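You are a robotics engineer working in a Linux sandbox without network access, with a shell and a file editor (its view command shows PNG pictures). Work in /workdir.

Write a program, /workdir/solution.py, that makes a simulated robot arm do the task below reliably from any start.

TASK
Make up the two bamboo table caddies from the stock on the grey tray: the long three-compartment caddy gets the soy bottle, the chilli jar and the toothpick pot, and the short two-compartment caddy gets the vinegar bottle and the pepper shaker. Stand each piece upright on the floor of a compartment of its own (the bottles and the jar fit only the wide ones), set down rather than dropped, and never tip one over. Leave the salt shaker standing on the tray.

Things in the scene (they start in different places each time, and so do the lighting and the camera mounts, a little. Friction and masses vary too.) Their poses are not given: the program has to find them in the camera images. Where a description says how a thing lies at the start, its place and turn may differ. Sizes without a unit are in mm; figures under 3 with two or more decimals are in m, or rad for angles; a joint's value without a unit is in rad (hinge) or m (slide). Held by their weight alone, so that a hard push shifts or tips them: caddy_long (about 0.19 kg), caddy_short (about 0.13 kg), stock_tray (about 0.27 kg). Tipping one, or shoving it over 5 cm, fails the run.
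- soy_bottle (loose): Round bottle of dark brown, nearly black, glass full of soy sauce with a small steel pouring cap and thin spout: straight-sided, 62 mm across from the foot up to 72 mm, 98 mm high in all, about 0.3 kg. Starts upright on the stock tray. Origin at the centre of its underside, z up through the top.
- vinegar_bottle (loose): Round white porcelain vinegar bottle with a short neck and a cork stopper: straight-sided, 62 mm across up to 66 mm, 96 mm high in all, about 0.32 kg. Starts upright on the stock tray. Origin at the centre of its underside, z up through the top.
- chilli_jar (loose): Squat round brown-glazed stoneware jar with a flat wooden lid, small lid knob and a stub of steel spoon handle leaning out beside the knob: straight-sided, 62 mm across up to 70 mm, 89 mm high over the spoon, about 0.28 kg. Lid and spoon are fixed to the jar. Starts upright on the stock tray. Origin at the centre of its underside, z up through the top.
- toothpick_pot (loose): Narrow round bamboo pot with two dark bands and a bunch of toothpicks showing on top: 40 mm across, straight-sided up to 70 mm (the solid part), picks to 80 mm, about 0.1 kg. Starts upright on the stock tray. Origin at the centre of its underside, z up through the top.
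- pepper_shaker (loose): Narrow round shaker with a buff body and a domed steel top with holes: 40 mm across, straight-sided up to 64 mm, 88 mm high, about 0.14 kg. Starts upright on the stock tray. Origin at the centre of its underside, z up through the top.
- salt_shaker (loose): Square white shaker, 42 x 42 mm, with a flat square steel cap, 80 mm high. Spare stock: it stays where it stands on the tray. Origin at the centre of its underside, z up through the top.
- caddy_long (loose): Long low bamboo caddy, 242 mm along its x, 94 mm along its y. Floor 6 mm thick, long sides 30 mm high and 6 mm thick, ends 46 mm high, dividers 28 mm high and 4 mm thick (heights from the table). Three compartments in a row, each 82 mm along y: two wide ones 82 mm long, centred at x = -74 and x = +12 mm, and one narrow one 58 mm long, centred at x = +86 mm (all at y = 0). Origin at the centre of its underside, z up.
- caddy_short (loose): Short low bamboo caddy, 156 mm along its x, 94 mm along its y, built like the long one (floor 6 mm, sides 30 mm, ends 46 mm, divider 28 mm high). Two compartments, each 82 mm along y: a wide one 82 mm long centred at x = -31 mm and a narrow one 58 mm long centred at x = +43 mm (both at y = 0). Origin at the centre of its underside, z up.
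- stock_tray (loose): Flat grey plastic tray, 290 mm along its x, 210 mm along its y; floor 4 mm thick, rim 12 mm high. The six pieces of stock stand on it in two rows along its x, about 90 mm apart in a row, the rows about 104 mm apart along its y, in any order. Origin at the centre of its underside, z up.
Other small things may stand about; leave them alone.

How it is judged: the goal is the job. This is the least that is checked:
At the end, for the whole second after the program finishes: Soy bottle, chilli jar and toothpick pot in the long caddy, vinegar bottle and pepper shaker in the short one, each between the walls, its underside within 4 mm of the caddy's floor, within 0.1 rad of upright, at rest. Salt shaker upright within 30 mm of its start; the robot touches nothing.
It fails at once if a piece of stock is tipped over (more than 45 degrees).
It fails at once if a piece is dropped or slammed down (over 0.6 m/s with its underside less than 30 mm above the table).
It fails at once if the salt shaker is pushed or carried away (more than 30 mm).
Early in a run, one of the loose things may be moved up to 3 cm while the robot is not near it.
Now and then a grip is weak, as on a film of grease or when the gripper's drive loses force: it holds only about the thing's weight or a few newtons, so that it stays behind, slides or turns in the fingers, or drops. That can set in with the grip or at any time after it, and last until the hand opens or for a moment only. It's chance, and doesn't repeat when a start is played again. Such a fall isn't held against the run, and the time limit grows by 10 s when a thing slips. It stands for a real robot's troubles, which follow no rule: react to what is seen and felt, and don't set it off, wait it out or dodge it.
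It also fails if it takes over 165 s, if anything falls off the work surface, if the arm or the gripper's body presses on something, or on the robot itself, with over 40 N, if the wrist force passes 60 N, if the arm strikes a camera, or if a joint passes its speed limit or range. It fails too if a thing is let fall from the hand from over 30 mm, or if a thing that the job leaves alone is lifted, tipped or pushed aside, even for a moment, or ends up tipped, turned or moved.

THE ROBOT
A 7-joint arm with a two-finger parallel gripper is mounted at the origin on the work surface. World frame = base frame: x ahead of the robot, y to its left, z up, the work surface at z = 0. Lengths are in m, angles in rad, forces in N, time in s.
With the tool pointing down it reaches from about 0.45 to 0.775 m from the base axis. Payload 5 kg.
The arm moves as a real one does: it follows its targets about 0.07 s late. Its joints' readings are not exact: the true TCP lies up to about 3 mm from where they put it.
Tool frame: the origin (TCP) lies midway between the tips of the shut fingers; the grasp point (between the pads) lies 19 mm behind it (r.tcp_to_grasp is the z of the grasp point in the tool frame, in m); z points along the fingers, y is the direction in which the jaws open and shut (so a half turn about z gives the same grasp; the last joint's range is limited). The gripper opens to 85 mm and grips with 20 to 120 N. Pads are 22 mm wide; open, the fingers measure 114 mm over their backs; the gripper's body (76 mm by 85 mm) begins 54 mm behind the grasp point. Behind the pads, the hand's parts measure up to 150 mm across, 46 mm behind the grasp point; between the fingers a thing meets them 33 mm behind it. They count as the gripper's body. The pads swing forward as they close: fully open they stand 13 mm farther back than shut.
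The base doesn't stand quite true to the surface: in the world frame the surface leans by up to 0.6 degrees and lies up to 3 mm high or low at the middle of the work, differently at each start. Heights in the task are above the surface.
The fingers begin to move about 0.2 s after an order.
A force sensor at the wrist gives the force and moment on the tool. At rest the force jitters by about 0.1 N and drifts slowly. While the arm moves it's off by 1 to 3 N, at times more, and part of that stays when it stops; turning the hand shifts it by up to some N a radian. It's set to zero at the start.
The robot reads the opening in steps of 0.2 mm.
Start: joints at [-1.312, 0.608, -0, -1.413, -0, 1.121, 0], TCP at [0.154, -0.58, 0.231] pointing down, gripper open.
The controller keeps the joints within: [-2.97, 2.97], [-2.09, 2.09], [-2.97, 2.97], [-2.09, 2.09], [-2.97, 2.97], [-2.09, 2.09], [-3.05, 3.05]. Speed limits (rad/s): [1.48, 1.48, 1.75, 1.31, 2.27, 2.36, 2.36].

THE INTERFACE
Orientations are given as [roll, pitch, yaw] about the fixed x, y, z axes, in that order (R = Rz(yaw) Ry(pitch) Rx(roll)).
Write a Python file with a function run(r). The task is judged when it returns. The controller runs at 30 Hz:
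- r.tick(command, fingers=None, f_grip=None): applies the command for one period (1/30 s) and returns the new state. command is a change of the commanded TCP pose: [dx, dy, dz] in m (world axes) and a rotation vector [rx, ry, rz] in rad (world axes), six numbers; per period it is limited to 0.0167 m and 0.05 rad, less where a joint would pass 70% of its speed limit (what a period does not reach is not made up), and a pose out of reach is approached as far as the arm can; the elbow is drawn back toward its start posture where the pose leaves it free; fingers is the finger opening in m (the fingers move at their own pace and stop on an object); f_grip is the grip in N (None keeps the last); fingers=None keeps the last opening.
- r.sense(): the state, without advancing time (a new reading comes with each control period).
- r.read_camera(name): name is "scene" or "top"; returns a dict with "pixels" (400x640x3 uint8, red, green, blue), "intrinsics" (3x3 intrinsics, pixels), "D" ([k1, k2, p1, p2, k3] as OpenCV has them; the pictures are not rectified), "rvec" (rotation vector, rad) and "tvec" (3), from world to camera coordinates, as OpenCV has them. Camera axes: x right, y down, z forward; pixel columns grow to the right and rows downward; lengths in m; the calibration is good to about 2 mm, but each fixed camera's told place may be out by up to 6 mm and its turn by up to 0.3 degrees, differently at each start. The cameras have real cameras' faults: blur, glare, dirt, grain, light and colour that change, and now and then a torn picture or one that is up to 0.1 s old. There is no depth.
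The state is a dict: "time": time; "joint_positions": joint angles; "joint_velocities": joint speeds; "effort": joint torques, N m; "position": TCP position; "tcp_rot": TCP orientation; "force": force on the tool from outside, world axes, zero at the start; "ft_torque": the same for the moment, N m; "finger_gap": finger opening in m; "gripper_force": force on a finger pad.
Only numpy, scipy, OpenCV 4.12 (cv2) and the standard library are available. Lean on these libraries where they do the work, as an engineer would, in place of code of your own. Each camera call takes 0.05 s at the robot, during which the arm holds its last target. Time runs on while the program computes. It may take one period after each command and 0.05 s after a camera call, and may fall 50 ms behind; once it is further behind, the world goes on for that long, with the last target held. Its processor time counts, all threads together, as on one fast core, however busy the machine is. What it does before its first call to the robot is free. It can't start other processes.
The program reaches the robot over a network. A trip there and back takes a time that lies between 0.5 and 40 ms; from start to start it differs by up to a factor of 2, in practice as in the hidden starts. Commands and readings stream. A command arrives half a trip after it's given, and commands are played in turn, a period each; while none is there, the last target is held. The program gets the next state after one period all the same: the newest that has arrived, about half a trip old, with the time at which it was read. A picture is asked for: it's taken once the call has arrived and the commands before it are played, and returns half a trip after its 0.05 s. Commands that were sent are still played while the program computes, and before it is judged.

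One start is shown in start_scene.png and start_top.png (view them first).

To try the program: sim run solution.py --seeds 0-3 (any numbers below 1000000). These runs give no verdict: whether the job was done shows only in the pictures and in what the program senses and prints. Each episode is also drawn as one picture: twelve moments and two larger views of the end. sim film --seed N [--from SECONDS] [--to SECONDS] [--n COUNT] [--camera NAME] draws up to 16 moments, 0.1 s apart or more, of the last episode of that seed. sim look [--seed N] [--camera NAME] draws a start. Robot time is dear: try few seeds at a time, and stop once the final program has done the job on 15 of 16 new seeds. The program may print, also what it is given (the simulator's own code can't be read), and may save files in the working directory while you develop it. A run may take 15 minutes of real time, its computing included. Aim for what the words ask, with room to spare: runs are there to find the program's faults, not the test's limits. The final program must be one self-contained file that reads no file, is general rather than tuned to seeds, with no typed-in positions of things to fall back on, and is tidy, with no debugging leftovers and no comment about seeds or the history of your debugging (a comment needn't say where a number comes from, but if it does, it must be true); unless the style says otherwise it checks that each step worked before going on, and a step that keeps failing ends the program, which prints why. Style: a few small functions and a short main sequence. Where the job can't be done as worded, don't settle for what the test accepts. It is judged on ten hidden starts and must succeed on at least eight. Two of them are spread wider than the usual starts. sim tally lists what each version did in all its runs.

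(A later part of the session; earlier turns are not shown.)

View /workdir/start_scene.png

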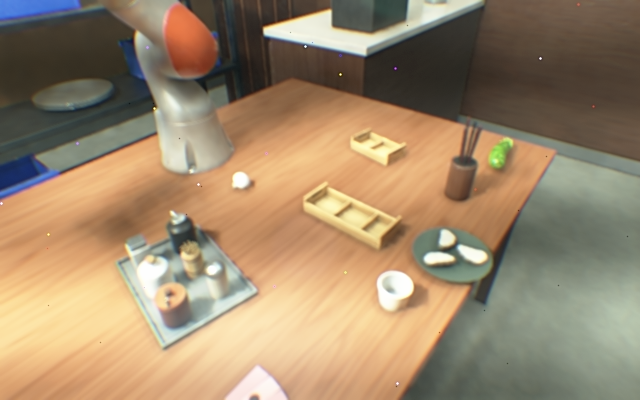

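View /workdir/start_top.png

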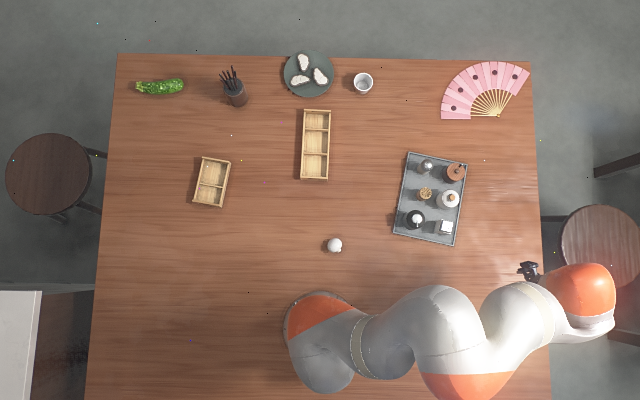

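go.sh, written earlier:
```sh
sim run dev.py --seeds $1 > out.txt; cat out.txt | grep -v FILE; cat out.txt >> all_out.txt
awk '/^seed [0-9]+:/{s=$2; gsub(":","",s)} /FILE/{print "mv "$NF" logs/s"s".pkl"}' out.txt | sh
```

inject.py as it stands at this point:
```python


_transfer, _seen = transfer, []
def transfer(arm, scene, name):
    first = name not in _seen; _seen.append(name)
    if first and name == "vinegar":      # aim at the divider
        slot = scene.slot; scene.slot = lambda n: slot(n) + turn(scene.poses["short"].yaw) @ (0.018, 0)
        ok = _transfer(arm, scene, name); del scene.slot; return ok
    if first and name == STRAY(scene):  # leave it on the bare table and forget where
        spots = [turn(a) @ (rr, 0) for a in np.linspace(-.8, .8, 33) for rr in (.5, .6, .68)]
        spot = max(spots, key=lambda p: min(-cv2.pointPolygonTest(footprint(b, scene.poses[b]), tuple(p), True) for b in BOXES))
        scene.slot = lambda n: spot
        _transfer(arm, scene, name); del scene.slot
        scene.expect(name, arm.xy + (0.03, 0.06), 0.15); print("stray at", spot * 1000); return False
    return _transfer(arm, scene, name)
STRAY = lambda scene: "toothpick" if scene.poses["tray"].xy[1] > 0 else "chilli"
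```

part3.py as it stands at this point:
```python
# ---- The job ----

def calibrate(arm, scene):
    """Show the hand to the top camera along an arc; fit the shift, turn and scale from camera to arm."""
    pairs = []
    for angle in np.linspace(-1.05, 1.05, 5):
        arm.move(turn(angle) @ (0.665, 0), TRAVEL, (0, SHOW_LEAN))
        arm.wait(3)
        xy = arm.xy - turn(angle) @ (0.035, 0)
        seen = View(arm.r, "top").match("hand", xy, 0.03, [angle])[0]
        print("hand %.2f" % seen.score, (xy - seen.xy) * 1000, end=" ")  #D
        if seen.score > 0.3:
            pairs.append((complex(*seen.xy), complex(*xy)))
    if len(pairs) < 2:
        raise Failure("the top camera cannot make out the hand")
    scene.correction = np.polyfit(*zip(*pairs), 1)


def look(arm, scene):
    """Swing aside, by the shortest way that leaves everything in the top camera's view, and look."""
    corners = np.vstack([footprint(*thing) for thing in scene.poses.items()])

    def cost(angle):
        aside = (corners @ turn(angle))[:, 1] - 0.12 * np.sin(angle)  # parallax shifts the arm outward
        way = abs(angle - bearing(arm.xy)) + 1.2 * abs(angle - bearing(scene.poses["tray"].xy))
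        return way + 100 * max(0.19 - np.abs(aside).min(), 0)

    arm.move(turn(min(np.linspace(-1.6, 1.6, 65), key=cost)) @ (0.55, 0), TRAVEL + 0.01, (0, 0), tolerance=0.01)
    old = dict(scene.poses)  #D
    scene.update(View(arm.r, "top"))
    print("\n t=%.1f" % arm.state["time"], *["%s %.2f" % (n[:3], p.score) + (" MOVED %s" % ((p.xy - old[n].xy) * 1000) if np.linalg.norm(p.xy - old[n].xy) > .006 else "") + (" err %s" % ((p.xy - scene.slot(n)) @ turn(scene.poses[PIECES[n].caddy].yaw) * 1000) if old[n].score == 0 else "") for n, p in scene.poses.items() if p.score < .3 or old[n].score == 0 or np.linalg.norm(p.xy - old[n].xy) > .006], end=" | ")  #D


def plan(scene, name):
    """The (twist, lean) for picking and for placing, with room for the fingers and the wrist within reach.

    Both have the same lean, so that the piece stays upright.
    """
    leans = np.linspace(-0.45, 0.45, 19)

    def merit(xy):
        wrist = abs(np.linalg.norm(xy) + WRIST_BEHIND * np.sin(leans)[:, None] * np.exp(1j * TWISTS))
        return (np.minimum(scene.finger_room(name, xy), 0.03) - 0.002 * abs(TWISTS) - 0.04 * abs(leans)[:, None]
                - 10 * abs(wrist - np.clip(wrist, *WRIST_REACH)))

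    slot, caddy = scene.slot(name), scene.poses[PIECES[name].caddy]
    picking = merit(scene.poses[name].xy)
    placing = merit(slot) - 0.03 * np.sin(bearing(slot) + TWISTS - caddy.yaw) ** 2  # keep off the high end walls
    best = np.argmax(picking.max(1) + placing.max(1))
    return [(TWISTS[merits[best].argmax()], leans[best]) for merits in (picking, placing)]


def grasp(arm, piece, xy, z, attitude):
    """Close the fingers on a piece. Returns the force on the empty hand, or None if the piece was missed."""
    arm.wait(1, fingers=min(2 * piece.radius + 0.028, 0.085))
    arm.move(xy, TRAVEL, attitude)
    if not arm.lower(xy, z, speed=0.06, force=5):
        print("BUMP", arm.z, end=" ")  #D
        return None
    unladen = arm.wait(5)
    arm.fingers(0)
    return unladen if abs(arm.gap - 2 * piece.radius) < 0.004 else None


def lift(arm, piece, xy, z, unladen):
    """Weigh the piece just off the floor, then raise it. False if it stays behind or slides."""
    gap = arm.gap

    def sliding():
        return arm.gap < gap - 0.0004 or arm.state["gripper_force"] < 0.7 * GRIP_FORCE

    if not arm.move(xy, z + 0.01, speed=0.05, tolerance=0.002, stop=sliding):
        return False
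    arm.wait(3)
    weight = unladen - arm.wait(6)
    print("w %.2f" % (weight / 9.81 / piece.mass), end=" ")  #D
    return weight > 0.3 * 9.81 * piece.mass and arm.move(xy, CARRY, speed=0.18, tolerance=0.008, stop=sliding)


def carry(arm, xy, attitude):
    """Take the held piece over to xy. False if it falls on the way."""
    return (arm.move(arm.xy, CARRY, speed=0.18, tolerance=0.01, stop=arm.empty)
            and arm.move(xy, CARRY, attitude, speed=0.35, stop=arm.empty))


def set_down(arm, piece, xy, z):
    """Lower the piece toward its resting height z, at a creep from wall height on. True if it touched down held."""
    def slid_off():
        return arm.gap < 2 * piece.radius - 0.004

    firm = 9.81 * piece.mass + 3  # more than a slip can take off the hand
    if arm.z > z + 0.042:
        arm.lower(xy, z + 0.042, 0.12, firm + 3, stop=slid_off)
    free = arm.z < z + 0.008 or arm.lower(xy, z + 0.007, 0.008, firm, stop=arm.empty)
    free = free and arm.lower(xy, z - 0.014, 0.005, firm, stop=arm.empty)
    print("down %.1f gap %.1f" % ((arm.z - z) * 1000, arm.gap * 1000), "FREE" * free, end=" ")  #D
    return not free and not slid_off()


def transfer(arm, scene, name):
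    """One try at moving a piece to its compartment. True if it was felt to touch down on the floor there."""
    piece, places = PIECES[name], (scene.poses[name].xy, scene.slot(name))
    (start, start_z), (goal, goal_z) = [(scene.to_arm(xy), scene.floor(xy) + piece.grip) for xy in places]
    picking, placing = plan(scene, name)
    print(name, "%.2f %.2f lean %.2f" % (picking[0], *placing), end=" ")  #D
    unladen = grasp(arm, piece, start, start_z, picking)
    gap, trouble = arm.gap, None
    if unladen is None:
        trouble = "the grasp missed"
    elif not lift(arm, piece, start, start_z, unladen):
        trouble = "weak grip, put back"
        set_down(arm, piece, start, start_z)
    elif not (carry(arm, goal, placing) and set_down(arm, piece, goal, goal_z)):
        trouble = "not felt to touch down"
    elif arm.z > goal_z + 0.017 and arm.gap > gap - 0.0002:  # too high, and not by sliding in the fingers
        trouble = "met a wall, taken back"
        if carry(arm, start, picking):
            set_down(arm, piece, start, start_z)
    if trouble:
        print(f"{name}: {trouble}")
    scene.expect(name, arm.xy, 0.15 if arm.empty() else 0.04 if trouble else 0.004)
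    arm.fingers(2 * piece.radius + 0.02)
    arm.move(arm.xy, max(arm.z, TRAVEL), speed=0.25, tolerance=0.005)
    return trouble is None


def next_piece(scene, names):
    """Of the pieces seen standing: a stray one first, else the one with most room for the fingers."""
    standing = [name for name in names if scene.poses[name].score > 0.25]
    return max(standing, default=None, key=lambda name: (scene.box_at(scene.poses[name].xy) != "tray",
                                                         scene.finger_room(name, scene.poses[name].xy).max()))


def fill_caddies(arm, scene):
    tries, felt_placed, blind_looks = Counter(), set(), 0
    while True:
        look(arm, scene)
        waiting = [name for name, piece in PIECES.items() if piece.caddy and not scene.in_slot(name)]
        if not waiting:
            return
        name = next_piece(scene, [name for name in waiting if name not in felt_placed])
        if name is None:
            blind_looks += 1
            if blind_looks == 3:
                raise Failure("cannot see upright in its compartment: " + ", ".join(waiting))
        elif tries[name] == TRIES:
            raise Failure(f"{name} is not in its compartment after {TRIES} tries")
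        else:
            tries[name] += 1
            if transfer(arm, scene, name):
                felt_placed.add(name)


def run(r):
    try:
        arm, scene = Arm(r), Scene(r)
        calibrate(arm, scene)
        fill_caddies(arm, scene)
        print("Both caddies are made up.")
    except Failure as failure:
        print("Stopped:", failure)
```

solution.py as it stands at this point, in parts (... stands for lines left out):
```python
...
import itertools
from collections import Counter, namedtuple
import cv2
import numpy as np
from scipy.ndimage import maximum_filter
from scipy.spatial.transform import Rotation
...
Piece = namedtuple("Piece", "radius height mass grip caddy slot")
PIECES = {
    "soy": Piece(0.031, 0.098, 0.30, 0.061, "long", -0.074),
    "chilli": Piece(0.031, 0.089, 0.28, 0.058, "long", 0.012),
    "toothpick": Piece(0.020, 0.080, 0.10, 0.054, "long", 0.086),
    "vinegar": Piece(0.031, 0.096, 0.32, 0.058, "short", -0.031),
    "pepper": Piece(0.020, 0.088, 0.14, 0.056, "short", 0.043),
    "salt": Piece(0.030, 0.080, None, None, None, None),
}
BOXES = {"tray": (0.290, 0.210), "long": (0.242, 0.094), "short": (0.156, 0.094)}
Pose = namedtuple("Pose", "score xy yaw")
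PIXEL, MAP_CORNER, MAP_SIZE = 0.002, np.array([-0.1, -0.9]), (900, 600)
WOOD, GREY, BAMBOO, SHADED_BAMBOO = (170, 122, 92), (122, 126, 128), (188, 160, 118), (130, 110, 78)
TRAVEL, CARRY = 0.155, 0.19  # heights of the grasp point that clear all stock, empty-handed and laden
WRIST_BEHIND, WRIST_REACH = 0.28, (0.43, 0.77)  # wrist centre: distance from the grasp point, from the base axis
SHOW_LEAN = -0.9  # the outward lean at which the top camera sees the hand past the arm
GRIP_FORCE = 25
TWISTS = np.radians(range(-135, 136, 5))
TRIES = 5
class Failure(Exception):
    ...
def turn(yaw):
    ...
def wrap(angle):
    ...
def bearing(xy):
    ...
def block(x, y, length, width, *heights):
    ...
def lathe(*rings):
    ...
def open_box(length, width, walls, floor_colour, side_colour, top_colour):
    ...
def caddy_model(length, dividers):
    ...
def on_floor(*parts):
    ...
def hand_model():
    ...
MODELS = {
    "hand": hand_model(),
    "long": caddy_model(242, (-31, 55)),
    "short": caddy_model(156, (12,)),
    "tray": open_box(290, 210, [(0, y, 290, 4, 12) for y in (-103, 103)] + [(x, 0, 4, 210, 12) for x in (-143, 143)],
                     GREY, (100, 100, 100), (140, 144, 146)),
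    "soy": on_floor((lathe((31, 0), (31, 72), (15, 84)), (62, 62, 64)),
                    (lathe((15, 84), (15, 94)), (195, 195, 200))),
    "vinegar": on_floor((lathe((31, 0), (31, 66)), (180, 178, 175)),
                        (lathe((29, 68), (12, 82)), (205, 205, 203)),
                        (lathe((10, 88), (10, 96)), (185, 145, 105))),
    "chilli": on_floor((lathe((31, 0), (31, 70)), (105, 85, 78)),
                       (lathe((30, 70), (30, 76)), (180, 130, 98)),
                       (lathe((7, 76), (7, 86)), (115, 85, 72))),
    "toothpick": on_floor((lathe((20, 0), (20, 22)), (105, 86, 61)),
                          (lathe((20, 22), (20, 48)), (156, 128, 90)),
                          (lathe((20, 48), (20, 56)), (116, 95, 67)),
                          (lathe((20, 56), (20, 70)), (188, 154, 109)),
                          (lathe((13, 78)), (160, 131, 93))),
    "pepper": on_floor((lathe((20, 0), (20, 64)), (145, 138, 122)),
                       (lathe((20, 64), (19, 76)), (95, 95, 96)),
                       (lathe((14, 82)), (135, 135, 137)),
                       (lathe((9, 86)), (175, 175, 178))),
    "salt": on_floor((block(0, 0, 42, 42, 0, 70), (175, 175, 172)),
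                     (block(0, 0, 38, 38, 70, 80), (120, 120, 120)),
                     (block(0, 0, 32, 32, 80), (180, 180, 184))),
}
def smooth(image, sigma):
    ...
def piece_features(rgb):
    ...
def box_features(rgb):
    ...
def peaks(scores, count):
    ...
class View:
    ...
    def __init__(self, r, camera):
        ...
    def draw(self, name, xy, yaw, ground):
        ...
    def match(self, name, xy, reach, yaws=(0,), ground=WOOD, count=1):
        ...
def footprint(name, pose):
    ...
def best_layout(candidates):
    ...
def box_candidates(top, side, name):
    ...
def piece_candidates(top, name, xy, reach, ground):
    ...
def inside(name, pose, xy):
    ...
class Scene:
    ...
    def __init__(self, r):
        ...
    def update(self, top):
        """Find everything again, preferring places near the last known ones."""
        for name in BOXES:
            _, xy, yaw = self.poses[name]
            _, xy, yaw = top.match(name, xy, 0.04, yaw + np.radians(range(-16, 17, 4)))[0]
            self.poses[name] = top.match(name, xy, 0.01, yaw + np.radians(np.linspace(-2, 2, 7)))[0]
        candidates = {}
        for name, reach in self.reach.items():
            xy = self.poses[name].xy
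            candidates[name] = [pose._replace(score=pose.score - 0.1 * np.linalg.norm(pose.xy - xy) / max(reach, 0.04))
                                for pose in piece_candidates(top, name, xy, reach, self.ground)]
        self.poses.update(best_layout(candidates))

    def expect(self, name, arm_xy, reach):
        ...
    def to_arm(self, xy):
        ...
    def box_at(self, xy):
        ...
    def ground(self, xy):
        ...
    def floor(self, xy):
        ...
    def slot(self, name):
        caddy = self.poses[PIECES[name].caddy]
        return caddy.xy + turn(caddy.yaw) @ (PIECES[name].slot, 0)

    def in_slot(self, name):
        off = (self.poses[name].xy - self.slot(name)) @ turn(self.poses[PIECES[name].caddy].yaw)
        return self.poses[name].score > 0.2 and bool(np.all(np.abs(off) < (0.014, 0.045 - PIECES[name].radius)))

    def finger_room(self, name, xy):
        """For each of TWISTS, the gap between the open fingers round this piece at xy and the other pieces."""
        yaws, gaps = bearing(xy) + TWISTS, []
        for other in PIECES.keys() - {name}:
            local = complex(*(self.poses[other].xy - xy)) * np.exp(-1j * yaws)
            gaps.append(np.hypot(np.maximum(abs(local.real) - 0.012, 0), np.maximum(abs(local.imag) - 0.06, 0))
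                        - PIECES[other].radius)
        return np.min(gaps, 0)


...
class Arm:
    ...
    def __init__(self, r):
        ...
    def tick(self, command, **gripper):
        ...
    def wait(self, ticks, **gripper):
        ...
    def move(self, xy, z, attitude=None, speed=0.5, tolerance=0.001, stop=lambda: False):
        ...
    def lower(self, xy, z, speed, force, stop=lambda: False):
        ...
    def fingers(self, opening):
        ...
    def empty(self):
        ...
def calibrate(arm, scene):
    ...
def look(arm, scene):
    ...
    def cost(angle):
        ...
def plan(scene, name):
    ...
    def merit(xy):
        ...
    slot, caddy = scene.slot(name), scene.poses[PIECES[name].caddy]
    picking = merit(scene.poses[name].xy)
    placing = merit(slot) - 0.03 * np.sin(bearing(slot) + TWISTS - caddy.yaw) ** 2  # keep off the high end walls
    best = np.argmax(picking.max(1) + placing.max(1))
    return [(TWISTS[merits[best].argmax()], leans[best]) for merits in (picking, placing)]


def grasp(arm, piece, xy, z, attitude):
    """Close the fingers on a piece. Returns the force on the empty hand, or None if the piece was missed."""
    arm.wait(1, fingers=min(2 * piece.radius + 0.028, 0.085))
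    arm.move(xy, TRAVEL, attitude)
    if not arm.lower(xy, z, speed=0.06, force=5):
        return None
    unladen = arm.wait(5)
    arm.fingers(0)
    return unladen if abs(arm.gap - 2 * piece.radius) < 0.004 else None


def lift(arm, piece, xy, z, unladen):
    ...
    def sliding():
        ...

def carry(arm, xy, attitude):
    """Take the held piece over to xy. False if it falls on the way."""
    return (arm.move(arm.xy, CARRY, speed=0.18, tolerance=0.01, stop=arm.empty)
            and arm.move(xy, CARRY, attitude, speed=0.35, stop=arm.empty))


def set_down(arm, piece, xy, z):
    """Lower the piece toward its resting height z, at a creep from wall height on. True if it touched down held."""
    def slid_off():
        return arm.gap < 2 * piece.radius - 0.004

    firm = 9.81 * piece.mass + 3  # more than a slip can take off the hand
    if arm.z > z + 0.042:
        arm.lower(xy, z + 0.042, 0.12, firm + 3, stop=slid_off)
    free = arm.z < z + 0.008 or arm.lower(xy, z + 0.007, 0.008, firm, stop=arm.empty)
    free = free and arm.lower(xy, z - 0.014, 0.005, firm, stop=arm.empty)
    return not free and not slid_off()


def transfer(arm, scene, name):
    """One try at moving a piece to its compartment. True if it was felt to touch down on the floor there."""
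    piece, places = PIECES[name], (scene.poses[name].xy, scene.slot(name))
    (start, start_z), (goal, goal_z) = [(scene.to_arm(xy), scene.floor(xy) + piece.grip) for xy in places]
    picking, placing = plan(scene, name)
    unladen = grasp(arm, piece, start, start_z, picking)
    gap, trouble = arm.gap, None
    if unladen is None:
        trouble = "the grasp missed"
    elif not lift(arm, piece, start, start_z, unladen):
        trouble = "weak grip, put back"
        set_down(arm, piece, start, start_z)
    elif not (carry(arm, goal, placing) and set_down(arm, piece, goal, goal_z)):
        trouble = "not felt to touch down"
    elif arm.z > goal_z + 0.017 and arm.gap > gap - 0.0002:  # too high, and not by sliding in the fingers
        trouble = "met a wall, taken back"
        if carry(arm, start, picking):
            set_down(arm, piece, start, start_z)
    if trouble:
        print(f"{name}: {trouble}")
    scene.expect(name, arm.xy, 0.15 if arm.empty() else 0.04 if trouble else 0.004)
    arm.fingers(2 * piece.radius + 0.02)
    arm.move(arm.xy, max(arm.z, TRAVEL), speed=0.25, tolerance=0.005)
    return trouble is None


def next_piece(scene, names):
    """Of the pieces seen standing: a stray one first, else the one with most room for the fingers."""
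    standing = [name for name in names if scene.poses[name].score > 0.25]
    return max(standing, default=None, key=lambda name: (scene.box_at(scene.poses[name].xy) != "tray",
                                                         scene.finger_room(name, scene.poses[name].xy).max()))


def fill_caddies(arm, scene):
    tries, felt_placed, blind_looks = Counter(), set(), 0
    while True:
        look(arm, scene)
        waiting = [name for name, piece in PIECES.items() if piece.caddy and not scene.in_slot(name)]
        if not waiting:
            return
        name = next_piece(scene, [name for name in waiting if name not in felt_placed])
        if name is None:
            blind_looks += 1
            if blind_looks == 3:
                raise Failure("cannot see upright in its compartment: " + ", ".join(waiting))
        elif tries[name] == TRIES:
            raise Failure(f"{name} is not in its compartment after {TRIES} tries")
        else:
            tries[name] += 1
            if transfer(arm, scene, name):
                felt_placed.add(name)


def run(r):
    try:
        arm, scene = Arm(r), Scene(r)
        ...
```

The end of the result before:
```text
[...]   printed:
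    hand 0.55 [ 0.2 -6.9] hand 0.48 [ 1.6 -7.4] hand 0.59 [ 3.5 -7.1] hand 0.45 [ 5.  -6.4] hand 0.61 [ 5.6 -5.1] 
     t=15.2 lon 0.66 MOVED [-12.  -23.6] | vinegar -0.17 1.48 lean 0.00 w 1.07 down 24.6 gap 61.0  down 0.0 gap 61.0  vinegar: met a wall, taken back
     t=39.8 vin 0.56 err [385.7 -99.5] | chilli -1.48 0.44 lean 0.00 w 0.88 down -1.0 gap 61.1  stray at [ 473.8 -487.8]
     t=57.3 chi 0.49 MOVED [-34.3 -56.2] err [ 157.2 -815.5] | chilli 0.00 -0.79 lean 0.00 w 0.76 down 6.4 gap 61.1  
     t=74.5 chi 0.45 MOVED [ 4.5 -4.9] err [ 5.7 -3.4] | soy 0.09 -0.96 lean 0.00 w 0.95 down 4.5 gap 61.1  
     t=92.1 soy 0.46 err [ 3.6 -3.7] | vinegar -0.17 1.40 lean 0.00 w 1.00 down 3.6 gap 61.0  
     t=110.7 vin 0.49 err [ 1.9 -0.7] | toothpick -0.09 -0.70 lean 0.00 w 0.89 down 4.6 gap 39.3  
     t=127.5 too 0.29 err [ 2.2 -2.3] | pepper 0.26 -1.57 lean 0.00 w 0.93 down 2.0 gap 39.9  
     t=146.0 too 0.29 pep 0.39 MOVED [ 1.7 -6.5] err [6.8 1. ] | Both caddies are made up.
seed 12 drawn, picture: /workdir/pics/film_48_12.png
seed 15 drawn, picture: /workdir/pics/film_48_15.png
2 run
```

```bash
cd /workdir; python3 - <<'E'
s=open('part3.py').read()
if 'def seat' not in s:
    s=s.replace('''def transfer(''','''def seat(arm, piece, xy, z, caddy_yaw, gap):
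    """Set the piece on its compartment's floor, stepping aside if it lands on a wall. Returns the trouble, if any."""
    for step in ((0, 0), (-0.007, 0), (0.007, 0), (0, 0.007), (0, -0.007)):
        spot = xy + turn(caddy_yaw) @ step
        arm.move(spot, arm.z, speed=0.05)
        if not set_down(arm, piece, spot, z):
            return "not felt to touch down"
        if arm.z < z + 0.017 or arm.gap < gap - 0.0004:  # a piece that slid in the fingers narrows their gap
            return None
        arm.move(spot, arm.z + 0.004, speed=0.05)
    return BLOCKED


def transfer(''')
    a=s.index("    elif not (carry(");b=s.index("    if trouble:")
    s=s[:a]+'''    elif not carry(arm, goal, placing):
        trouble = "fell on the way"
    else:
        trouble = seat(arm, piece, goal, goal_z, scene.poses[piece.caddy].yaw, gap)
        if trouble == BLOCKED and carry(arm, start, picking):
            set_down(arm, piece, start, start_z)
'''+s[b:]
    s=s.replace("gap, trouble = arm.gap, None","gap = arm.gap")
    open('part3.py','w').write(s)
    s=open('part1.py').read().replace("TRIES = 5\n",'TRIES = 5\nBLOCKED = "cannot get down into the compartment"\n'); open('part1.py','w').write(s)
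open('inject.py','w').write('''

_transfer = transfer
def transfer(arm, scene, name):
    off = {"pepper": (0.012, 0), "vinegar": (0, 0.013), "toothpick": (-0.013, 0)}.get(name, (0, 0))
    slot = scene.slot; scene.slot = lambda n: slot(n) + turn(scene.poses[PIECES[n].caddy].yaw) @ off
    ok = _transfer(arm, scene, name); del scene.slot; return ok
''')
E
sh build.sh; cat part1.py part2.py part3.py inject.py wrap.py > dev.py; sh go.sh 13 | grep -v "^ *$"; sh build.sh; sh go.sh 1,14,17,20-24 | grep -v "^ *$"
```

```text
seed 13: ran (112.3 s, 5.48 s of it while the program computed)
  peaks (forces smoothed over 0.04 s; joint_speed as a share of its limit): {'wrist_N': 12.33, 'joint_speed': 0.7}
  printed:
    hand 0.60 [-6.5 -4.5] hand 0.56 [-6.2 -4.9] hand 0.58 [-5.1 -5.5] hand 0.22 [-3.  -5.8] hand 0.55 [-2.8 -4.2] 
     t=13.8 sho 0.59 MOVED [ 14.5 -20.4] | chilli 0.00 0.00 lean 0.00 w 1.11 down -0.3 gap 61.3  
     t=31.1 chi 0.47 err [ 1.  -1.5] | pepper 0.00 0.09 lean 0.00 w 0.84 down 39.4 gap 40.0  down -0.3 gap 40.0  
     t=49.7 pep 0.37 err [5.1 0.5] | soy 0.09 -0.09 lean 0.00 w 0.83 down -1.0 gap 61.3  
     t=68.0 soy 0.51 err [ 0.7 -1. ] | toothpick 0.09 0.00 lean 0.00 w 1.22 down 20.5 gap 39.4  down 20.7 gap 39.4  down -1.4 gap 39.4  
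     t=88.1 too 0.35 err [-5.2 -0.5] | vinegar 0.00 0.09 lean 0.00 w 1.10 down 22.9 gap 61.1  down 22.8 gap 61.1  down 23.0 gap 61.1  down 22.9 gap 61.1  down -1.0 gap 61.1  
     t=110.3 vin 0.52 err [-0.3  6.4] | Both caddies are made up.
seed 13 drawn, picture: /workdir/pics/film_49_13.png
1 run
seed 1: ran (109.33 s, 5.94 s of it while the program computed)
  peaks (forces smoothed over 0.04 s; joint_speed as a share of its limit): {'wrist_N': 13.31, 'joint_speed': 0.7}
  printed:
    hand 0.59 [  4.4 -17.2] hand 0.57 [  6.5 -16.2] hand 0.67 [  7.8 -14.6] hand 0.21 [  8.3 -13.3] hand 0.54 [  8.9 -11.8] 
     t=14.9 lon 0.60 MOVED [ -8.9 -18.7] | chilli 1.22 1.22 lean 0.00 w 1.05 down 5.4 gap 61.0  
     t=33.5 chi 0.41 err [2.3 1.2] | pepper -0.26 -1.05 lean 0.00 w 1.12 down 0.1 gap 40.0  
     t=51.1 pep 0.47 err [ 3.8 -0.9] | soy -1.31 1.31 lean 0.00 w 0.99 down 0.8 gap 61.1  
     t=69.7 soy 0.52 err [-3.  0.] | toothpick 0.00 1.13 lean 0.00 w 1.09 down -0.5 gap 39.3  
     t=90.2 too 0.20 err [ 1.5 -0.3] | vinegar 0.35 -1.13 lean 0.00 w 0.85 down 1.8 gap 61.1  
     t=107.3 too 0.21 vin 0.62 err [ 3.5 -0.2] | Both caddies are made up.
seed 14: ran (113.75 s, 6.26 s of it while the program computed)
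  peaks (forces smoothed over 0.04 s; joint_speed as a share of its limit): {'wrist_N': 12.0, 'joint_speed': 0.7}
  printed:
    hand 0.52 [ 0.2 -7.2] hand 0.43 [ 2.1 -8.2] hand 0.55 [ 4.8 -8.8] hand 0.43 [ 6.9 -8. ] hand 0.56 [ 8.3 -5.6] 
     t=14.7 sho 0.54 MOVED [-14.6   4.9] | soy -1.13 0.96 lean 0.00 w 1.00 down 2.4 gap 61.1  
     t=31.9 soy 0.49 err [-2.6 -1.6] | toothpick -0.79 0.79 lean 0.00 down -13.1 gap 39.9 FREE toothpick: weak grip, put back
     t=43.0 too 0.48 err [103.9 450.2] | toothpick -0.79 0.79 lean 0.00 w 1.14 down 2.6 gap 39.3  
     t=60.9 too 0.28 err [-3.8 -0.3] | pepper 0.26 0.70 lean 0.00 w 0.70 down 2.0 gap 39.9  
     t=77.7 too 0.29 pep 0.43 err [ 0.4 -5.1] | chilli -0.79 0.79 lean 0.00 w 0.83 down 3.5 gap 61.1  
     t=94.3 lon 0.29 chi 0.37 err [-1.3 -0.7] too 0.25 | vinegar 0.26 0.79 lean 0.00 w 1.07 down 1.7 gap 61.1  
     t=111.7 lon 0.28 too 0.27 vin 0.52 err [ 0. -2.] | Both caddies are made up.
seed 17: ran (103.95 s, 5.47 s of it while the program computed)
  peaks (forces smoothed over 0.04 s; joint_speed as a share of its limit): {'wrist_N': 13.55, 'joint_speed': 0.7}
  printed:
    hand 0.62 [  7.2 -11.5] hand 0.33 [  9.  -10.3] hand 0.60 [10.5 -9.6] hand 0.52 [11.3 -8.7] hand 0.50 [11.4 -7.1] 
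     t=14.5 sho 0.67 MOVED [15.1 15.8] | toothpick -0.87 -0.35 lean 0.00 w 0.81 down 4.8 gap 39.3  
     t=33.1 too 0.30 err [ 2.8 -0.7] | soy 0.00 -0.44 lean 0.00 w 0.76 down 4.8 gap 61.1  
     t=49.2 soy 0.46 err [ 1.3 -0.6] | chilli 1.05 -0.35 lean 0.00 w 0.95 down 4.6 gap 61.1  
     t=67.8 chi 0.33 err [ 3.3 -4.4] too 0.29 | vinegar 0.00 0.00 lean 0.00 w 0.95 down 3.5 gap 61.1  
     t=84.7 too 0.29 vin 0.59 err [-0.  -1.7] | pepper -1.48 0.00 lean 0.00 w 1.08 down 3.5 gap 40.0  
     t=101.9 too 0.29 pep 0.36 err [ 0.2 -1.9] | Both caddies are made up.
seed 20: ran (128.97 s, 5.93 s of it while the program computed)
  peaks (forces smoothed over 0.04 s; joint_speed as a share of its limit): {'wrist_N': 13.25, 'joint_speed': 0.7}
  printed:
    hand 0.52 [-0.2  6.8] hand 0.28 [-0.2  4.4] hand 0.64 [2.3 4. ] hand 0.59 [4.3 4.6] hand 0.56 [5.7 6. ] 
     t=15.3 lon 0.65 MOVED [-19.1  -9.2] | chilli 0.00 -0.52 lean 0.00 w 0.96 down -4.0 gap 61.3  
     t=37.0 chi 0.47 err [ 0. -3.] | pepper 0.17 -0.52 lean 0.00 w 1.53 down -2.6 gap 39.9  
     t=55.1 pep 0.38 err [-3.2  1.2] | soy 1.40 -0.61 lean 0.00 w 1.10 down -5.8 gap 61.3  
     t=74.9 soy 0.47 err [ 0.6 -1.6] | toothpick -0.35 -0.44 lean 0.00 w 1.32 down -4.9 gap 39.4  
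     t=97.6 too 0.38 err [-3.6 -4.9] | vinegar 0.00 -0.44 lean 0.00 down -13.1 gap 61.6 FREE vinegar: weak grip, put back
     t=109.4 vin 0.76 err [-30.5 274.2] | vinegar 0.00 -0.44 lean 0.00 w 0.63 down -0.9 gap 61.1  
     t=126.8 vin 0.65 err [-1.1  0.3] | Both caddies are made up.
seed 21: ran (120.47 s, 5.88 s of it while the program computed)
  peaks (forces smoothed over 0.04 s; joint_speed as a share of its limit): {'wrist_N': 12.64, 'joint_speed': 0.7}
  printed:
    hand 0.49 [ -6.1 -10.2] hand 0.54 [-6.6 -9.5] hand 0.52 [-5.8 -9.9] hand 0.57 [ -5.2 -10.4] hand 0.55 [ -4.4 -10.7] 
     t=14.5 sho 0.62 MOVED [21.1 -1.1] | soy -0.35 -0.26 lean 0.00 w 1.12 down -3.4 gap 61.3  
     t=34.1 soy 0.55 err [ 0.7 -0.8] | chilli 1.05 -0.26 lean 0.00 w 0.91 down -3.0 gap 61.3  
     t=52.9 chi 0.43 err [ 1.2 -1.9] | vinegar 0.00 -0.17 lean 0.00 w 0.91 down -2.6 gap 61.3  
     t=72.4 vin 0.55 err [-0.2  2.1] | pepper -0.61 -0.26 lean 0.00 w 0.67 down -2.0 gap 39.9  
     t=91.4 pep 0.46 err [-2.7  3.5] | toothpick 0.00 -0.26 lean 0.00 w 1.22 down 6.4 gap 39.3  toothpick: weak grip, put back
     t=99.1 too 0.62 err [-243.6 -485.7] | toothpick 0.00 -0.26 lean 0.00 w 1.21 down -5.0 gap 39.4  
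     t=118.4 too 0.26 err [ 2.2 -0.1] | Both caddies are made up.
seed 22: ran (106.63 s, 5.39 s of it while the program computed)
  peaks (forces smoothed over 0.04 s; joint_speed as a share of its limit): {'wrist_N': 13.57, 'joint_speed': 0.7}
  printed:
    hand 0.54 [2.7 0.2] hand 0.44 [2.6 1.2] hand 0.56 [2.4 1. ] hand 0.51 [2.8 0.9] hand 0.56 [3. 1.] 
     t=15.0 lon 0.66 MOVED [-10.6  12.3] | vinegar 1.13 1.05 lean 0.00 w 1.10 down -0.7 gap 61.1  
     t=33.0 vin 0.39 err [-1.3 -0.7] | chilli 0.00 0.17 lean 0.00 w 1.21 down -0.8 gap 61.1  
     t=51.4 chi 0.41 err [ 0.9 -0.6] | soy 0.09 0.17 lean 0.00 w 1.24 down -1.2 gap 61.1  
     t=68.7 soy 0.55 err [ 1.4 -1. ] | toothpick -0.17 0.17 lean 0.00 w 0.85 down -1.8 gap 39.4  
     t=86.8 too 0.31 err [ 3.3 -0.3] | pepper 0.00 0.96 lean 0.00 w 0.97 down -1.6 gap 40.2  
     t=104.5 pep 0.33 err [-0.4 -4.8] | Both caddies are made up.
seed 23: ran (107.87 s, 5.8 s of it while the program computed)
  peaks (forces smoothed over 0.04 s; joint_speed as a share of its limit): {'wrist_N': 14.64, 'joint_speed': 0.7}
  printed:
    hand 0.58 [2.5 2.8] hand 0.46 [2.1 3.9] hand 0.40 [1.7 3.9] hand 0.51 [1.1 4.3] hand 0.58 [0.3 4.6] 
     t=15.4 sho 0.56 MOVED [-13.9  -9.5] | chilli 0.35 -0.61 lean 0.00 w 0.96 down -0.9 gap 61.3  
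     t=32.4 chi 0.43 err [-0.6 -2.2] | vinegar 0.00 -1.57 lean 0.00 w 0.92 down 1.4 gap 61.1  
     t=50.4 vin 0.57 err [1.  0.9] | toothpick 0.35 -0.52 lean 0.00 w 0.93 down -1.9 gap 39.4  
     t=68.2 too 0.34 err [-2.3 -0.8] | soy 0.87 -0.70 lean 0.00 w 1.13 down -2.0 gap 61.3  
     t=85.9 soy 0.42 err [ 2.7 -0.6] | pepper 0.00 -1.40 lean 0.00 w 0.94 down -9.2 gap 39.4  
     t=105.8 pep 0.40 err [-1.5  2.7] | Both caddies are made up.
seed 24: ran (128.3 s, 6.17 s of it while the program computed)
  peaks (forces smoothed over 0.04 s; joint_speed as a share of its limit): {'wrist_N': 11.79, 'joint_speed': 0.7}
  printed:
    hand 0.59 [  4.6 -14. ] hand 0.54 [  6.9 -13.8] hand 0.39 [  9.3 -12.5] hand 0.46 [ 10.9 -11.4] hand 0.58 [10.8 -8.9] 
     t=14.4 lon 0.66 MOVED [23.6 -1.5] | toothpick 0.70 -0.35 lean 0.00 w 1.09 down 2.5 gap 39.4  
     t=31.7 too 0.23 err [ 4.6 -1.5] | pepper 0.00 0.70 lean 0.00 w 0.60 down 4.5 gap 39.9  pepper: weak grip, put back
     t=46.7 too 0.24 pep 0.48 err [-255.9 -243.9] | pepper 0.00 0.70 lean 0.00 w 0.85 down -3.8 gap 40.0  
     t=64.5 too 0.24 pep 0.33 err [ 0.2 -0.1] | soy 0.70 -0.52 lean 0.00 down -13.0 gap 61.8 FREE soy: weak grip, put back
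     t=75.7 soy 0.63 err [  20.3 -360.2] too 0.24 | soy 0.70 -0.52 lean 0.00 w 0.99 down 2.5 gap 61.1  
     t=92.1 soy 0.50 err [ 3.6 -0.9] too 0.24 | vinegar 0.87 0.61 lean 0.00 w 1.15 down -3.0 gap 61.1  
     t=109.8 too 0.24 vin 0.46 err [-1.3  2. ] | chilli 0.00 -0.44 lean 0.00 w 0.91 down 3.4 gap 61.3  
     t=126.3 chi 0.34 err [ 2.4 -3. ] too 0.25 | Both caddies are made up.
seed 1 drawn, picture: /workdir/pics/film_57_1.png
seed 14 drawn, picture: /workdir/pics/film_57_14.png
seed 17 drawn, picture: /workdir/pics/film_57_17.png
seed 20 drawn, picture: /workdir/pics/film_57_20.png
seed 21 drawn, picture: /workdir/pics/film_57_21.png
seed 22 drawn, picture: /workdir/pics/film_57_22.png
seed 23 drawn, picture: /workdir/pics/film_57_23.png
seed 24 drawn, picture: /workdir/pics/film_57_24.png
8 run
```

```bash
cd /workdir; python3 - <<'E'
s=open('part3.py').read()
def rep(a,b):
    global s
    assert a in s,a
    s=s.replace(a,b)
rep('''def set_down(arm, piece, xy, z):
    """Lower the piece toward its resting height z, at a creep from wall height on. True if it touched down held."""''','''def set_down(arm, piece, xy, z, overshoot=0.002):
    """Lower the piece until it stands, at about height z, creeping from wall height on. True if it is still held."""''')
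a=s.index("    free = arm.z <");b=s.index("def seat")
s=s[:a]+'''    if arm.z < z + 0.008 or arm.lower(xy, z + 0.007, 0.008, firm, stop=arm.empty):
        arm.lower(xy, z - overshoot, 0.005, firm, stop=arm.empty)
    print("down %.1f gap %.1f" % ((arm.z - z) * 1000, arm.gap * 1000), end=" ")  #D
    return not slid_off()


'''+s[b:]
rep('''set_down(arm, piece, spot, z):
            return "not felt to touch down"''','''set_down(arm, piece, spot, z, overshoot=0.014):  # the table may lie lower here than at the tray
            return "slid out over its compartment"''')
rep('trouble = "fell on the way"','trouble = FELL')
rep("0.15 if arm.empty() else 0.04 if trouble else 0.004","{None: SURE, FELL: 0.15}.get(trouble, 0.04)")
rep("def grasp(arm, piece, xy, z, attitude):","def grasp(arm, piece, xy, z, attitude, speed):")
rep("speed=0.06, force=5","speed, force=5")
rep("start_z, picking)\n",'start_z, picking, speed=0.015 if scene.is_stray(name) else 0.06)\n')
rep(''' True if it was felt to touch down on the floor there."""''','"""')
rep("    return trouble is None\n","")
a=s.index("def next_piece");b=s.index("def run")
s=s[:a]+'''def next_piece(scene, names):
    """Of the pieces seen standing and not yet set down: a stray one first, else the one with most finger room."""
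    standing = [name for name in names if scene.poses[name].score > 0.25 and scene.reach[name] > SURE]
    return max(standing, default=None,
               key=lambda name: (scene.is_stray(name), scene.finger_room(name, scene.poses[name].xy).max()))


def fill_caddies(arm, scene):
    """Look, move one piece, and look again, until all five are seen in their compartments."""
    tries = Counter()
    while True:
        look(arm, scene)
        waiting = [name for name, piece in PIECES.items() if piece.caddy and not scene.in_slot(name)]
        if not waiting:
            return
        name = next_piece(scene, waiting)
        tries[name] += 1
        if tries[name] > TRIES:
            raise Failure(f"{name} is not in its compartment after {TRIES} tries" if name
                          else "not seen standing upright: " + ", ".join(waiting))
        if name:
            transfer(arm, scene, name)


'''+s[b:]
open('part3.py','w').write(s)
s=open('part2.py').read()
rep("    def finger_room",'''    def is_stray(self, name):
        return self.box_at(self.poses[name].xy) != "tray"

    def finger_room''')
rep("        self.poses.update(best_layout(candidates))\n","        self.poses.update(best_layout(candidates))\n        self.reach.update({name: SURE for name, piece in PIECES.items() if piece.caddy and self.in_slot(name)})\n")
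open('part2.py','w').write(s)
s=open('part1.py').read()
rep('BLOCKED = "cannot get down into the compartment"\n','SURE = 0.004  # search reach for a piece known to be in its compartment\nFELL, BLOCKED = "fell on the way", "cannot get down into its compartment"\n')
open('part1.py','w').write(s)
E
sh build.sh; python3 -m pyflakes solution.py 2>&1 | head; wc -l solution.py; awk 'length>120' solution.py; sed -n '1,50p;225,600p' solution.py
```

```bash
cd /workdir; sim run solution.py --seeds 1000-1007 | tee final1.txt
```

```text
536 solution.py
"""Make up two table caddies from the stock on a tray.

Things are found by matching drawn models against the camera pictures, rectified onto the table.
The top camera is tied to the arm by finding the hand in its picture at several places.
Every descent is guarded by the wrist force, and every set-down is checked by touch and by sight.
"""
import itertools
from collections import Counter, namedtuple

import cv2
import numpy as np
from scipy.ndimage import maximum_filter
from scipy.spatial.transform import Rotation

# In m and kg. grip: height of the grasp point above the underside; slot: x of the compartment.
Piece = namedtuple("Piece", "radius height mass grip caddy slot")
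PIECES = {
    "soy": Piece(0.031, 0.098, 0.30, 0.061, "long", -0.074),
    "chilli": Piece(0.031, 0.089, 0.28, 0.058, "long", 0.012),
    "toothpick": Piece(0.020, 0.080, 0.10, 0.054, "long", 0.086),
    "vinegar": Piece(0.031, 0.096, 0.32, 0.058, "short", -0.031),
    "pepper": Piece(0.020, 0.088, 0.14, 0.056, "short", 0.043),
    "salt": Piece(0.030, 0.080, None, None, None, None),
}
BOXES = {"tray": (0.290, 0.210), "long": (0.242, 0.094), "short": (0.156, 0.094)}
Pose = namedtuple("Pose", "score xy yaw")

PIXEL, MAP_CORNER, MAP_SIZE = 0.002, np.array([-0.1, -0.9]), (900, 600)
WOOD, GREY, BAMBOO, SHADED_BAMBOO = (170, 122, 92), (122, 126, 128), (188, 160, 118), (130, 110, 78)

TRAVEL, CARRY = 0.155, 0.19  # heights of the grasp point that clear all stock, empty-handed and laden
WRIST_BEHIND, WRIST_REACH = 0.28, (0.43, 0.77)  # wrist centre: distance from the grasp point, from the base axis
SHOW_LEAN = -0.9  # the outward lean at which the top camera sees the hand past the arm
GRIP_FORCE = 25
TWISTS = np.radians(range(-135, 136, 5))
TRIES = 5
SURE = 0.004  # search reach for a piece known to be in its compartment
FELL, BLOCKED = "fell on the way", "cannot get down into its compartment"


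class Failure(Exception):
    """A step that cannot be made to work."""


def turn(yaw):
    return np.array([[np.cos(yaw), -np.sin(yaw)], [np.sin(yaw), np.cos(yaw)]])


def wrap(angle):
    return (angle + np.pi) % (2 * np.pi) - np.pi
    """Likely poses of a tray or caddy anywhere in reach, either way round, scored by both cameras."""
    for rough in top.match(name, np.array([0.52, 0]), (0.3, 0.62), np.radians(range(0, 180, 5)),
                           count=1 if name == "tray" else 6):
        for yaw in (rough.yaw, rough.yaw + np.pi):
            pose = top.match(name, rough.xy, 0.025, yaw + np.radians(range(-4, 5)))[0]
            yield pose._replace(score=(2 * pose.score + side.match(name, pose.xy, 0.025, [pose.yaw])[0].score) / 3)


def piece_candidates(top, name, xy, reach, ground):
    """Likely poses of an upright piece, each matched again as it would look at that very place."""
    yaws = np.radians(range(0, 90, 10)) if name == "salt" else [0]
    return [top.match(name, rough.xy, 0.008, [rough.yaw], ground(rough.xy))[0]
            for rough in top.match(name, xy, reach, yaws, ground(xy), count=6)]


def inside(name, pose, xy):
    return bool(np.all(np.abs((xy - pose.xy) @ turn(pose.yaw)) < np.divide(BOXES[name], 2)))


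class Scene:
    """Where things are, as the top camera sees them, and how to turn that into arm coordinates."""

    def __init__(self, r):
        top, side = View(r, "top"), View(r, "scene")
        self.poses = best_layout({name: list(box_candidates(top, side, name)) for name in BOXES})
        tray = self.poses["tray"]
        self.poses.update(best_layout({name: [pose for pose in piece_candidates(top, name, tray.xy, 0.15, self.ground)
                                              if inside("tray", tray, pose.xy)] for name in PIECES}))
        unclear = [name for name, pose in self.poses.items() if pose.score < 0.2]
        if unclear:
            raise Failure("cannot make out " + ", ".join(unclear))
        self.correction = (1, 0)  # camera to arm, as a * place + b in complex numbers
        self.reach = dict.fromkeys(PIECES, 0.04)  # how far from its last place each piece may be

    def update(self, top):
        """Find everything again, preferring places near the last known ones."""
        for name in BOXES:
            _, xy, yaw = self.poses[name]
            _, xy, yaw = top.match(name, xy, 0.04, yaw + np.radians(range(-16, 17, 4)))[0]
            self.poses[name] = top.match(name, xy, 0.01, yaw + np.radians(np.linspace(-2, 2, 7)))[0]
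        candidates = {}
        for name, reach in self.reach.items():
            xy = self.poses[name].xy
            candidates[name] = [pose._replace(score=pose.score - 0.1 * np.linalg.norm(pose.xy - xy) / max(reach, 0.04))
                                for pose in piece_candidates(top, name, xy, reach, self.ground)]
        self.poses.update(best_layout(candidates))
        self.reach.update({name: SURE for name, piece in PIECES.items() if piece.caddy and self.in_slot(name)})

    def expect(self, name, arm_xy, reach):
        """Note where the hand has left a piece, and how surely."""
        self.poses[name], self.reach[name] = Pose(0, 2 * arm_xy - self.to_arm(arm_xy), 0), reach

    def to_arm(self, xy):
        place = np.polyval(self.correction, complex(*xy))
        return np.array([place.real, place.imag])

    def box_at(self, xy):
        return next((name for name in BOXES if inside(name, self.poses[name], xy)), None)

    def ground(self, xy):
        return {"tray": GREY, None: WOOD}.get(self.box_at(xy), SHADED_BAMBOO)

    def floor(self, xy):
        return {"tray": 0.004, None: 0.0}.get(self.box_at(xy), 0.006)

    def slot(self, name):
        caddy = self.poses[PIECES[name].caddy]
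        return caddy.xy + turn(caddy.yaw) @ (PIECES[name].slot, 0)

    def in_slot(self, name):
        off = (self.poses[name].xy - self.slot(name)) @ turn(self.poses[PIECES[name].caddy].yaw)
        return self.poses[name].score > 0.2 and bool(np.all(np.abs(off) < (0.014, 0.045 - PIECES[name].radius)))

    def is_stray(self, name):
        return self.box_at(self.poses[name].xy) != "tray"

    def finger_room(self, name, xy):
        """For each of TWISTS, the gap between the open fingers round this piece at xy and the other pieces."""
        yaws, gaps = bearing(xy) + TWISTS, []
        for other in PIECES.keys() - {name}:
            local = complex(*(self.poses[other].xy - xy)) * np.exp(-1j * yaws)
            gaps.append(np.hypot(np.maximum(abs(local.real) - 0.012, 0), np.maximum(abs(local.imag) - 0.06, 0))
                        - PIECES[other].radius)
        return np.min(gaps, 0)


# ---- Motion ----

class Arm:
    """Moves the grasp point. twist is the hand's yaw from the radial direction, lean its tilt about the jaw axis."""

    def __init__(self, r):
        self.r = r
        self.tick(np.zeros(6))
        self.twist, self.lean = 0.0, 0.0

    def tick(self, command, **gripper):
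        self.state = self.r.tick(command, **gripper)
        self.rotation = Rotation.from_euler("xyz", self.state["tcp_rot"])
        point = self.state["position"] + self.rotation.apply((0, 0, self.r.tcp_to_grasp))
        self.xy, self.z, self.gap = point[:2], point[2], self.state["finger_gap"]

    def wait(self, ticks, **gripper):
        """Hold still; returns the mean upward force on the hand."""
        forces = []
        for _ in range(ticks):
            self.tick(np.zeros(6), **gripper)
            forces.append(self.state["force"][2])
        return np.mean(forces)

    def move(self, xy, z, attitude=None, speed=0.5, tolerance=0.001, stop=lambda: False):
        """Servo along an arc round the base, to a new (twist, lean) if given. False if stop() ends it early."""
        self.twist, self.lean = attitude or (self.twist, self.lean)
        for count in range(1, 600):
            if stop():
                return False
            radius, angle, rpy = np.linalg.norm(self.xy), bearing(self.xy), self.state["tcp_rot"]
            swing = bearing(xy) - angle
            shift = np.r_[turn(angle) @ (np.linalg.norm(xy) - radius, radius * swing), z - self.z]
            spin = (0, self.lean, self.twist) - wrap(rpy - (np.pi, 0, angle))
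            if np.linalg.norm(shift) < tolerance and np.linalg.norm(spin) < 10 * tolerance:
                return True
            ticks_left = 30 * max(np.linalg.norm(shift) / min(speed, 0.04 * count),
                                  np.linalg.norm(spin) / min(1.2, 0.15 * count), abs(swing) / 0.9, 0.22)
            target = Rotation.from_euler("xyz", rpy + (spin + (0, 0, swing)) / ticks_left)
            self.tick(np.r_[shift / ticks_left, (target * self.rotation.inv()).as_rotvec()])
        raise Failure(f"the arm cannot reach x = {xy[0]:.3f}, y = {xy[1]:.3f}")

    def lower(self, xy, z, speed, force, stop=lambda: False):
        """Go down to z. False if the upward force rises by `force` on the way, or stop() ends it early."""
        limit = self.wait(3) + force
        if self.move(xy, z, speed=speed, stop=lambda: self.state["force"][2] > limit or stop()):
            return True
        self.tick([0, 0, 0.08 * speed, 0, 0, 0])  # take back what the target is ahead of the arm
        return False

    def fingers(self, opening):
        """Move the fingers and wait until they stand still."""
        self.wait(9, fingers=opening, f_grip=GRIP_FORCE)
        for _ in range(20):
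            gap = self.gap
            self.wait(3)
            if abs(self.gap - gap) < 0.0003:
                break

    def empty(self):
        return self.gap < 0.012


# ---- The job ----

def calibrate(arm, scene):
    """Show the hand to the top camera along an arc; fit the shift, turn and scale from camera to arm."""
    pairs = []
    for angle in np.linspace(-1.05, 1.05, 5):
        arm.move(turn(angle) @ (0.665, 0), TRAVEL, (0, SHOW_LEAN))
        arm.wait(3)
        xy = arm.xy - turn(angle) @ (0.035, 0)
        seen = View(arm.r, "top").match("hand", xy, 0.03, [angle])[0]
        if seen.score > 0.3:
            pairs.append((complex(*seen.xy), complex(*xy)))
    if len(pairs) < 2:
        raise Failure("the top camera cannot make out the hand")
    scene.correction = np.polyfit(*zip(*pairs), 1)


def look(arm, scene):
    """Swing aside, by the shortest way that leaves everything in the top camera's view, and look."""
    corners = np.vstack([footprint(*thing) for thing in scene.poses.items()])

    def cost(angle):
        aside = (corners @ turn(angle))[:, 1] - 0.12 * np.sin(angle)  # parallax shifts the arm outward
        way = abs(angle - bearing(arm.xy)) + 1.2 * abs(angle - bearing(scene.poses["tray"].xy))
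        return way + 100 * max(0.19 - np.abs(aside).min(), 0)

    arm.move(turn(min(np.linspace(-1.6, 1.6, 65), key=cost)) @ (0.55, 0), TRAVEL + 0.01, (0, 0), tolerance=0.01)
    scene.update(View(arm.r, "top"))


def plan(scene, name):
    """The (twist, lean) for picking and for placing, with room for the fingers and the wrist within reach.

    Both have the same lean, so that the piece stays upright.
    """
    leans = np.linspace(-0.45, 0.45, 19)

    def merit(xy):
        wrist = abs(np.linalg.norm(xy) + WRIST_BEHIND * np.sin(leans)[:, None] * np.exp(1j * TWISTS))
        return (np.minimum(scene.finger_room(name, xy), 0.03) - 0.002 * abs(TWISTS) - 0.04 * abs(leans)[:, None]
                - 10 * abs(wrist - np.clip(wrist, *WRIST_REACH)))

    slot, caddy = scene.slot(name), scene.poses[PIECES[name].caddy]
    picking = merit(scene.poses[name].xy)
    placing = merit(slot) - 0.03 * np.sin(bearing(slot) + TWISTS - caddy.yaw) ** 2  # keep off the high end walls
    best = np.argmax(picking.max(1) + placing.max(1))
    return [(TWISTS[merits[best].argmax()], leans[best]) for merits in (picking, placing)]


def grasp(arm, piece, xy, z, attitude, speed):
    """Close the fingers on a piece. Returns the force on the empty hand, or None if the piece was missed."""
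    arm.wait(1, fingers=min(2 * piece.radius + 0.028, 0.085))
    arm.move(xy, TRAVEL, attitude)
    if not arm.lower(xy, z, speed, force=5):
        return None
    unladen = arm.wait(5)
    arm.fingers(0)
    return unladen if abs(arm.gap - 2 * piece.radius) < 0.004 else None


def lift(arm, piece, xy, z, unladen):
    """Weigh the piece just off the floor, then raise it. False if it stays behind or slides."""
    gap = arm.gap

    def sliding():
        return arm.gap < gap - 0.0004 or arm.state["gripper_force"] < 0.7 * GRIP_FORCE

    if not arm.move(xy, z + 0.01, speed=0.05, tolerance=0.002, stop=sliding):
        return False
    arm.wait(3)
    weight = unladen - arm.wait(6)
    return weight > 0.3 * 9.81 * piece.mass and arm.move(xy, CARRY, speed=0.18, tolerance=0.008, stop=sliding)


def carry(arm, xy, attitude):
    """Take the held piece over to xy. False if it falls on the way."""
    return (arm.move(arm.xy, CARRY, speed=0.18, tolerance=0.01, stop=arm.empty)
            and arm.move(xy, CARRY, attitude, speed=0.35, stop=arm.empty))


def set_down(arm, piece, xy, z, overshoot=0.002):
    """Lower the piece until it stands, at about height z, creeping from wall height on. True if it is still held."""
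    def slid_off():
        return arm.gap < 2 * piece.radius - 0.004

    firm = 9.81 * piece.mass + 3  # more than a slip can take off the hand
    if arm.z > z + 0.042:
        arm.lower(xy, z + 0.042, 0.12, firm + 3, stop=slid_off)
    if arm.z < z + 0.008 or arm.lower(xy, z + 0.007, 0.008, firm, stop=arm.empty):
        arm.lower(xy, z - overshoot, 0.005, firm, stop=arm.empty)
    return not slid_off()


def seat(arm, piece, xy, z, caddy_yaw, gap):
    """Set the piece on its compartment's floor, stepping aside if it lands on a wall. Returns the trouble, if any."""
    for step in ((0, 0), (-0.007, 0), (0.007, 0), (0, 0.007), (0, -0.007)):
        spot = xy + turn(caddy_yaw) @ step
        arm.move(spot, arm.z, speed=0.05)
        if not set_down(arm, piece, spot, z, overshoot=0.014):  # the table may lie lower here than at the tray
            return "slid out over its compartment"
        if arm.z < z + 0.017 or arm.gap < gap - 0.0004:  # a piece that slid in the fingers narrows their gap
            return None
        arm.move(spot, arm.z + 0.004, speed=0.05)
    return BLOCKED


def transfer(arm, scene, name):
    """One try at moving a piece to its compartment."""
    piece, places = PIECES[name], (scene.poses[name].xy, scene.slot(name))
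    (start, start_z), (goal, goal_z) = [(scene.to_arm(xy), scene.floor(xy) + piece.grip) for xy in places]
    picking, placing = plan(scene, name)
    unladen = grasp(arm, piece, start, start_z, picking, speed=0.015 if scene.is_stray(name) else 0.06)
    gap = arm.gap
    if unladen is None:
        trouble = "the grasp missed"
    elif not lift(arm, piece, start, start_z, unladen):
        trouble = "weak grip, put back"
        set_down(arm, piece, start, start_z)
    elif not carry(arm, goal, placing):
        trouble = FELL
    else:
        trouble = seat(arm, piece, goal, goal_z, scene.poses[piece.caddy].yaw, gap)
        if trouble == BLOCKED and carry(arm, start, picking):
            set_down(arm, piece, start, start_z)
    if trouble:
        print(f"{name}: {trouble}")
    scene.expect(name, arm.xy, {None: SURE, FELL: 0.15}.get(trouble, 0.04))
    arm.fingers(2 * piece.radius + 0.02)
    arm.move(arm.xy, max(arm.z, TRAVEL), speed=0.25, tolerance=0.005)


def next_piece(scene, names):
    """Of the pieces seen standing and not yet set down: a stray one first, else the one with most finger room."""
    standing = [name for name in names if scene.poses[name].score > 0.25 and scene.reach[name] > SURE]
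    return max(standing, default=None,
               key=lambda name: (scene.is_stray(name), scene.finger_room(name, scene.poses[name].xy).max()))


def fill_caddies(arm, scene):
    """Look, move one piece, and look again, until all five are seen in their compartments."""
    tries = Counter()
    while True:
        look(arm, scene)
        waiting = [name for name, piece in PIECES.items() if piece.caddy and not scene.in_slot(name)]
        if not waiting:
            return
        name = next_piece(scene, waiting)
        tries[name] += 1
        if tries[name] > TRIES:
            raise Failure(f"{name} is not in its compartment after {TRIES} tries" if name
                          else "not seen standing upright: " + ", ".join(waiting))
        if name:
            transfer(arm, scene, name)


def run(r):
    try:
        arm, scene = Arm(r), Scene(r)
        calibrate(arm, scene)
        fill_caddies(arm, scene)
        print("Both caddies are made up.")
    except Failure as failure:
        print("Stopped:", failure)
```

```text
seed 1000: ran (5.34 s, 3.26 s of it while the program computed)
  peaks (forces smoothed over 0.04 s; joint_speed as a share of its limit): {'wrist_N': 0.05, 'joint_speed': 0.0}
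  printed:
    Stopped: cannot make out tray, long, short
seed 1001: ran (103.92 s, 5.27 s of it while the program computed)
  peaks (forces smoothed over 0.04 s; joint_speed as a share of its limit): {'wrist_N': 27.61, 'joint_speed': 0.7}
  printed:
    Both caddies are made up.
seed 1002: ran (113.0 s, 5.32 s of it while the program computed)
  peaks (forces smoothed over 0.04 s; joint_speed as a share of its limit): {'wrist_N': 22.16, 'joint_speed': 0.7}
  printed:
    Both caddies are made up.
seed 1003: ran (100.48 s, 5.34 s of it while the program computed)
  peaks (forces smoothed over 0.04 s; joint_speed as a share of its limit): {'wrist_N': 12.79, 'joint_speed': 0.7}
  printed:
    Both caddies are made up.
seed 1004: ran (98.25 s, 5.33 s of it while the program computed)
  peaks (forces smoothed over 0.04 s; joint_speed as a share of its limit): {'wrist_N': 12.56, 'joint_speed': 0.7}
  printed:
    Both caddies are made up.
seed 1005: ran (117.67 s, 5.83 s of it while the program computed)
  peaks (forces smoothed over 0.04 s; joint_speed as a share of its limit): {'wrist_N': 12.97, 'joint_speed': 0.7}
  printed:
    toothpick: weak grip, put back
    Both caddies are made up.
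seed 1006: ran (104.55 s, 5.16 s of it while the program computed)
  peaks (forces smoothed over 0.04 s; joint_speed as a share of its limit): {'wrist_N': 14.48, 'joint_speed': 0.7}
  printed:
    Both caddies are made up.
seed 1007: stopped at 125.77 s: the arm or the gripper's body pressed on something with over 40 N (gripper body on toothpick_pot_c0) (125.77 s, 5.39 s of it while the program computed)
  peaks (forces smoothed over 0.04 s; joint_speed as a share of its limit): {'wrist_N': 55.57, 'joint_speed': 0.7}
  printed:
    toothpick: cannot get down into its compartment
    toothpick: weak grip, put back
seed 1000 drawn, picture: /workdir/pics/film_65_1000.png
seed 1001 drawn, picture: /workdir/pics/film_65_1001.png
seed 1002 drawn, picture: /workdir/pics/film_65_1002.png
seed 1003 drawn, picture: /workdir/pics/film_65_1003.png
seed 1004 drawn, picture: /workdir/pics/film_65_1004.png
seed 1005 drawn, picture: /workdir/pics/film_65_1005.png
seed 1006 drawn, picture: /workdir/pics/film_65_1006.png
seed 1007 drawn, picture: /workdir/pics/film_65_1007.png
8 run
```

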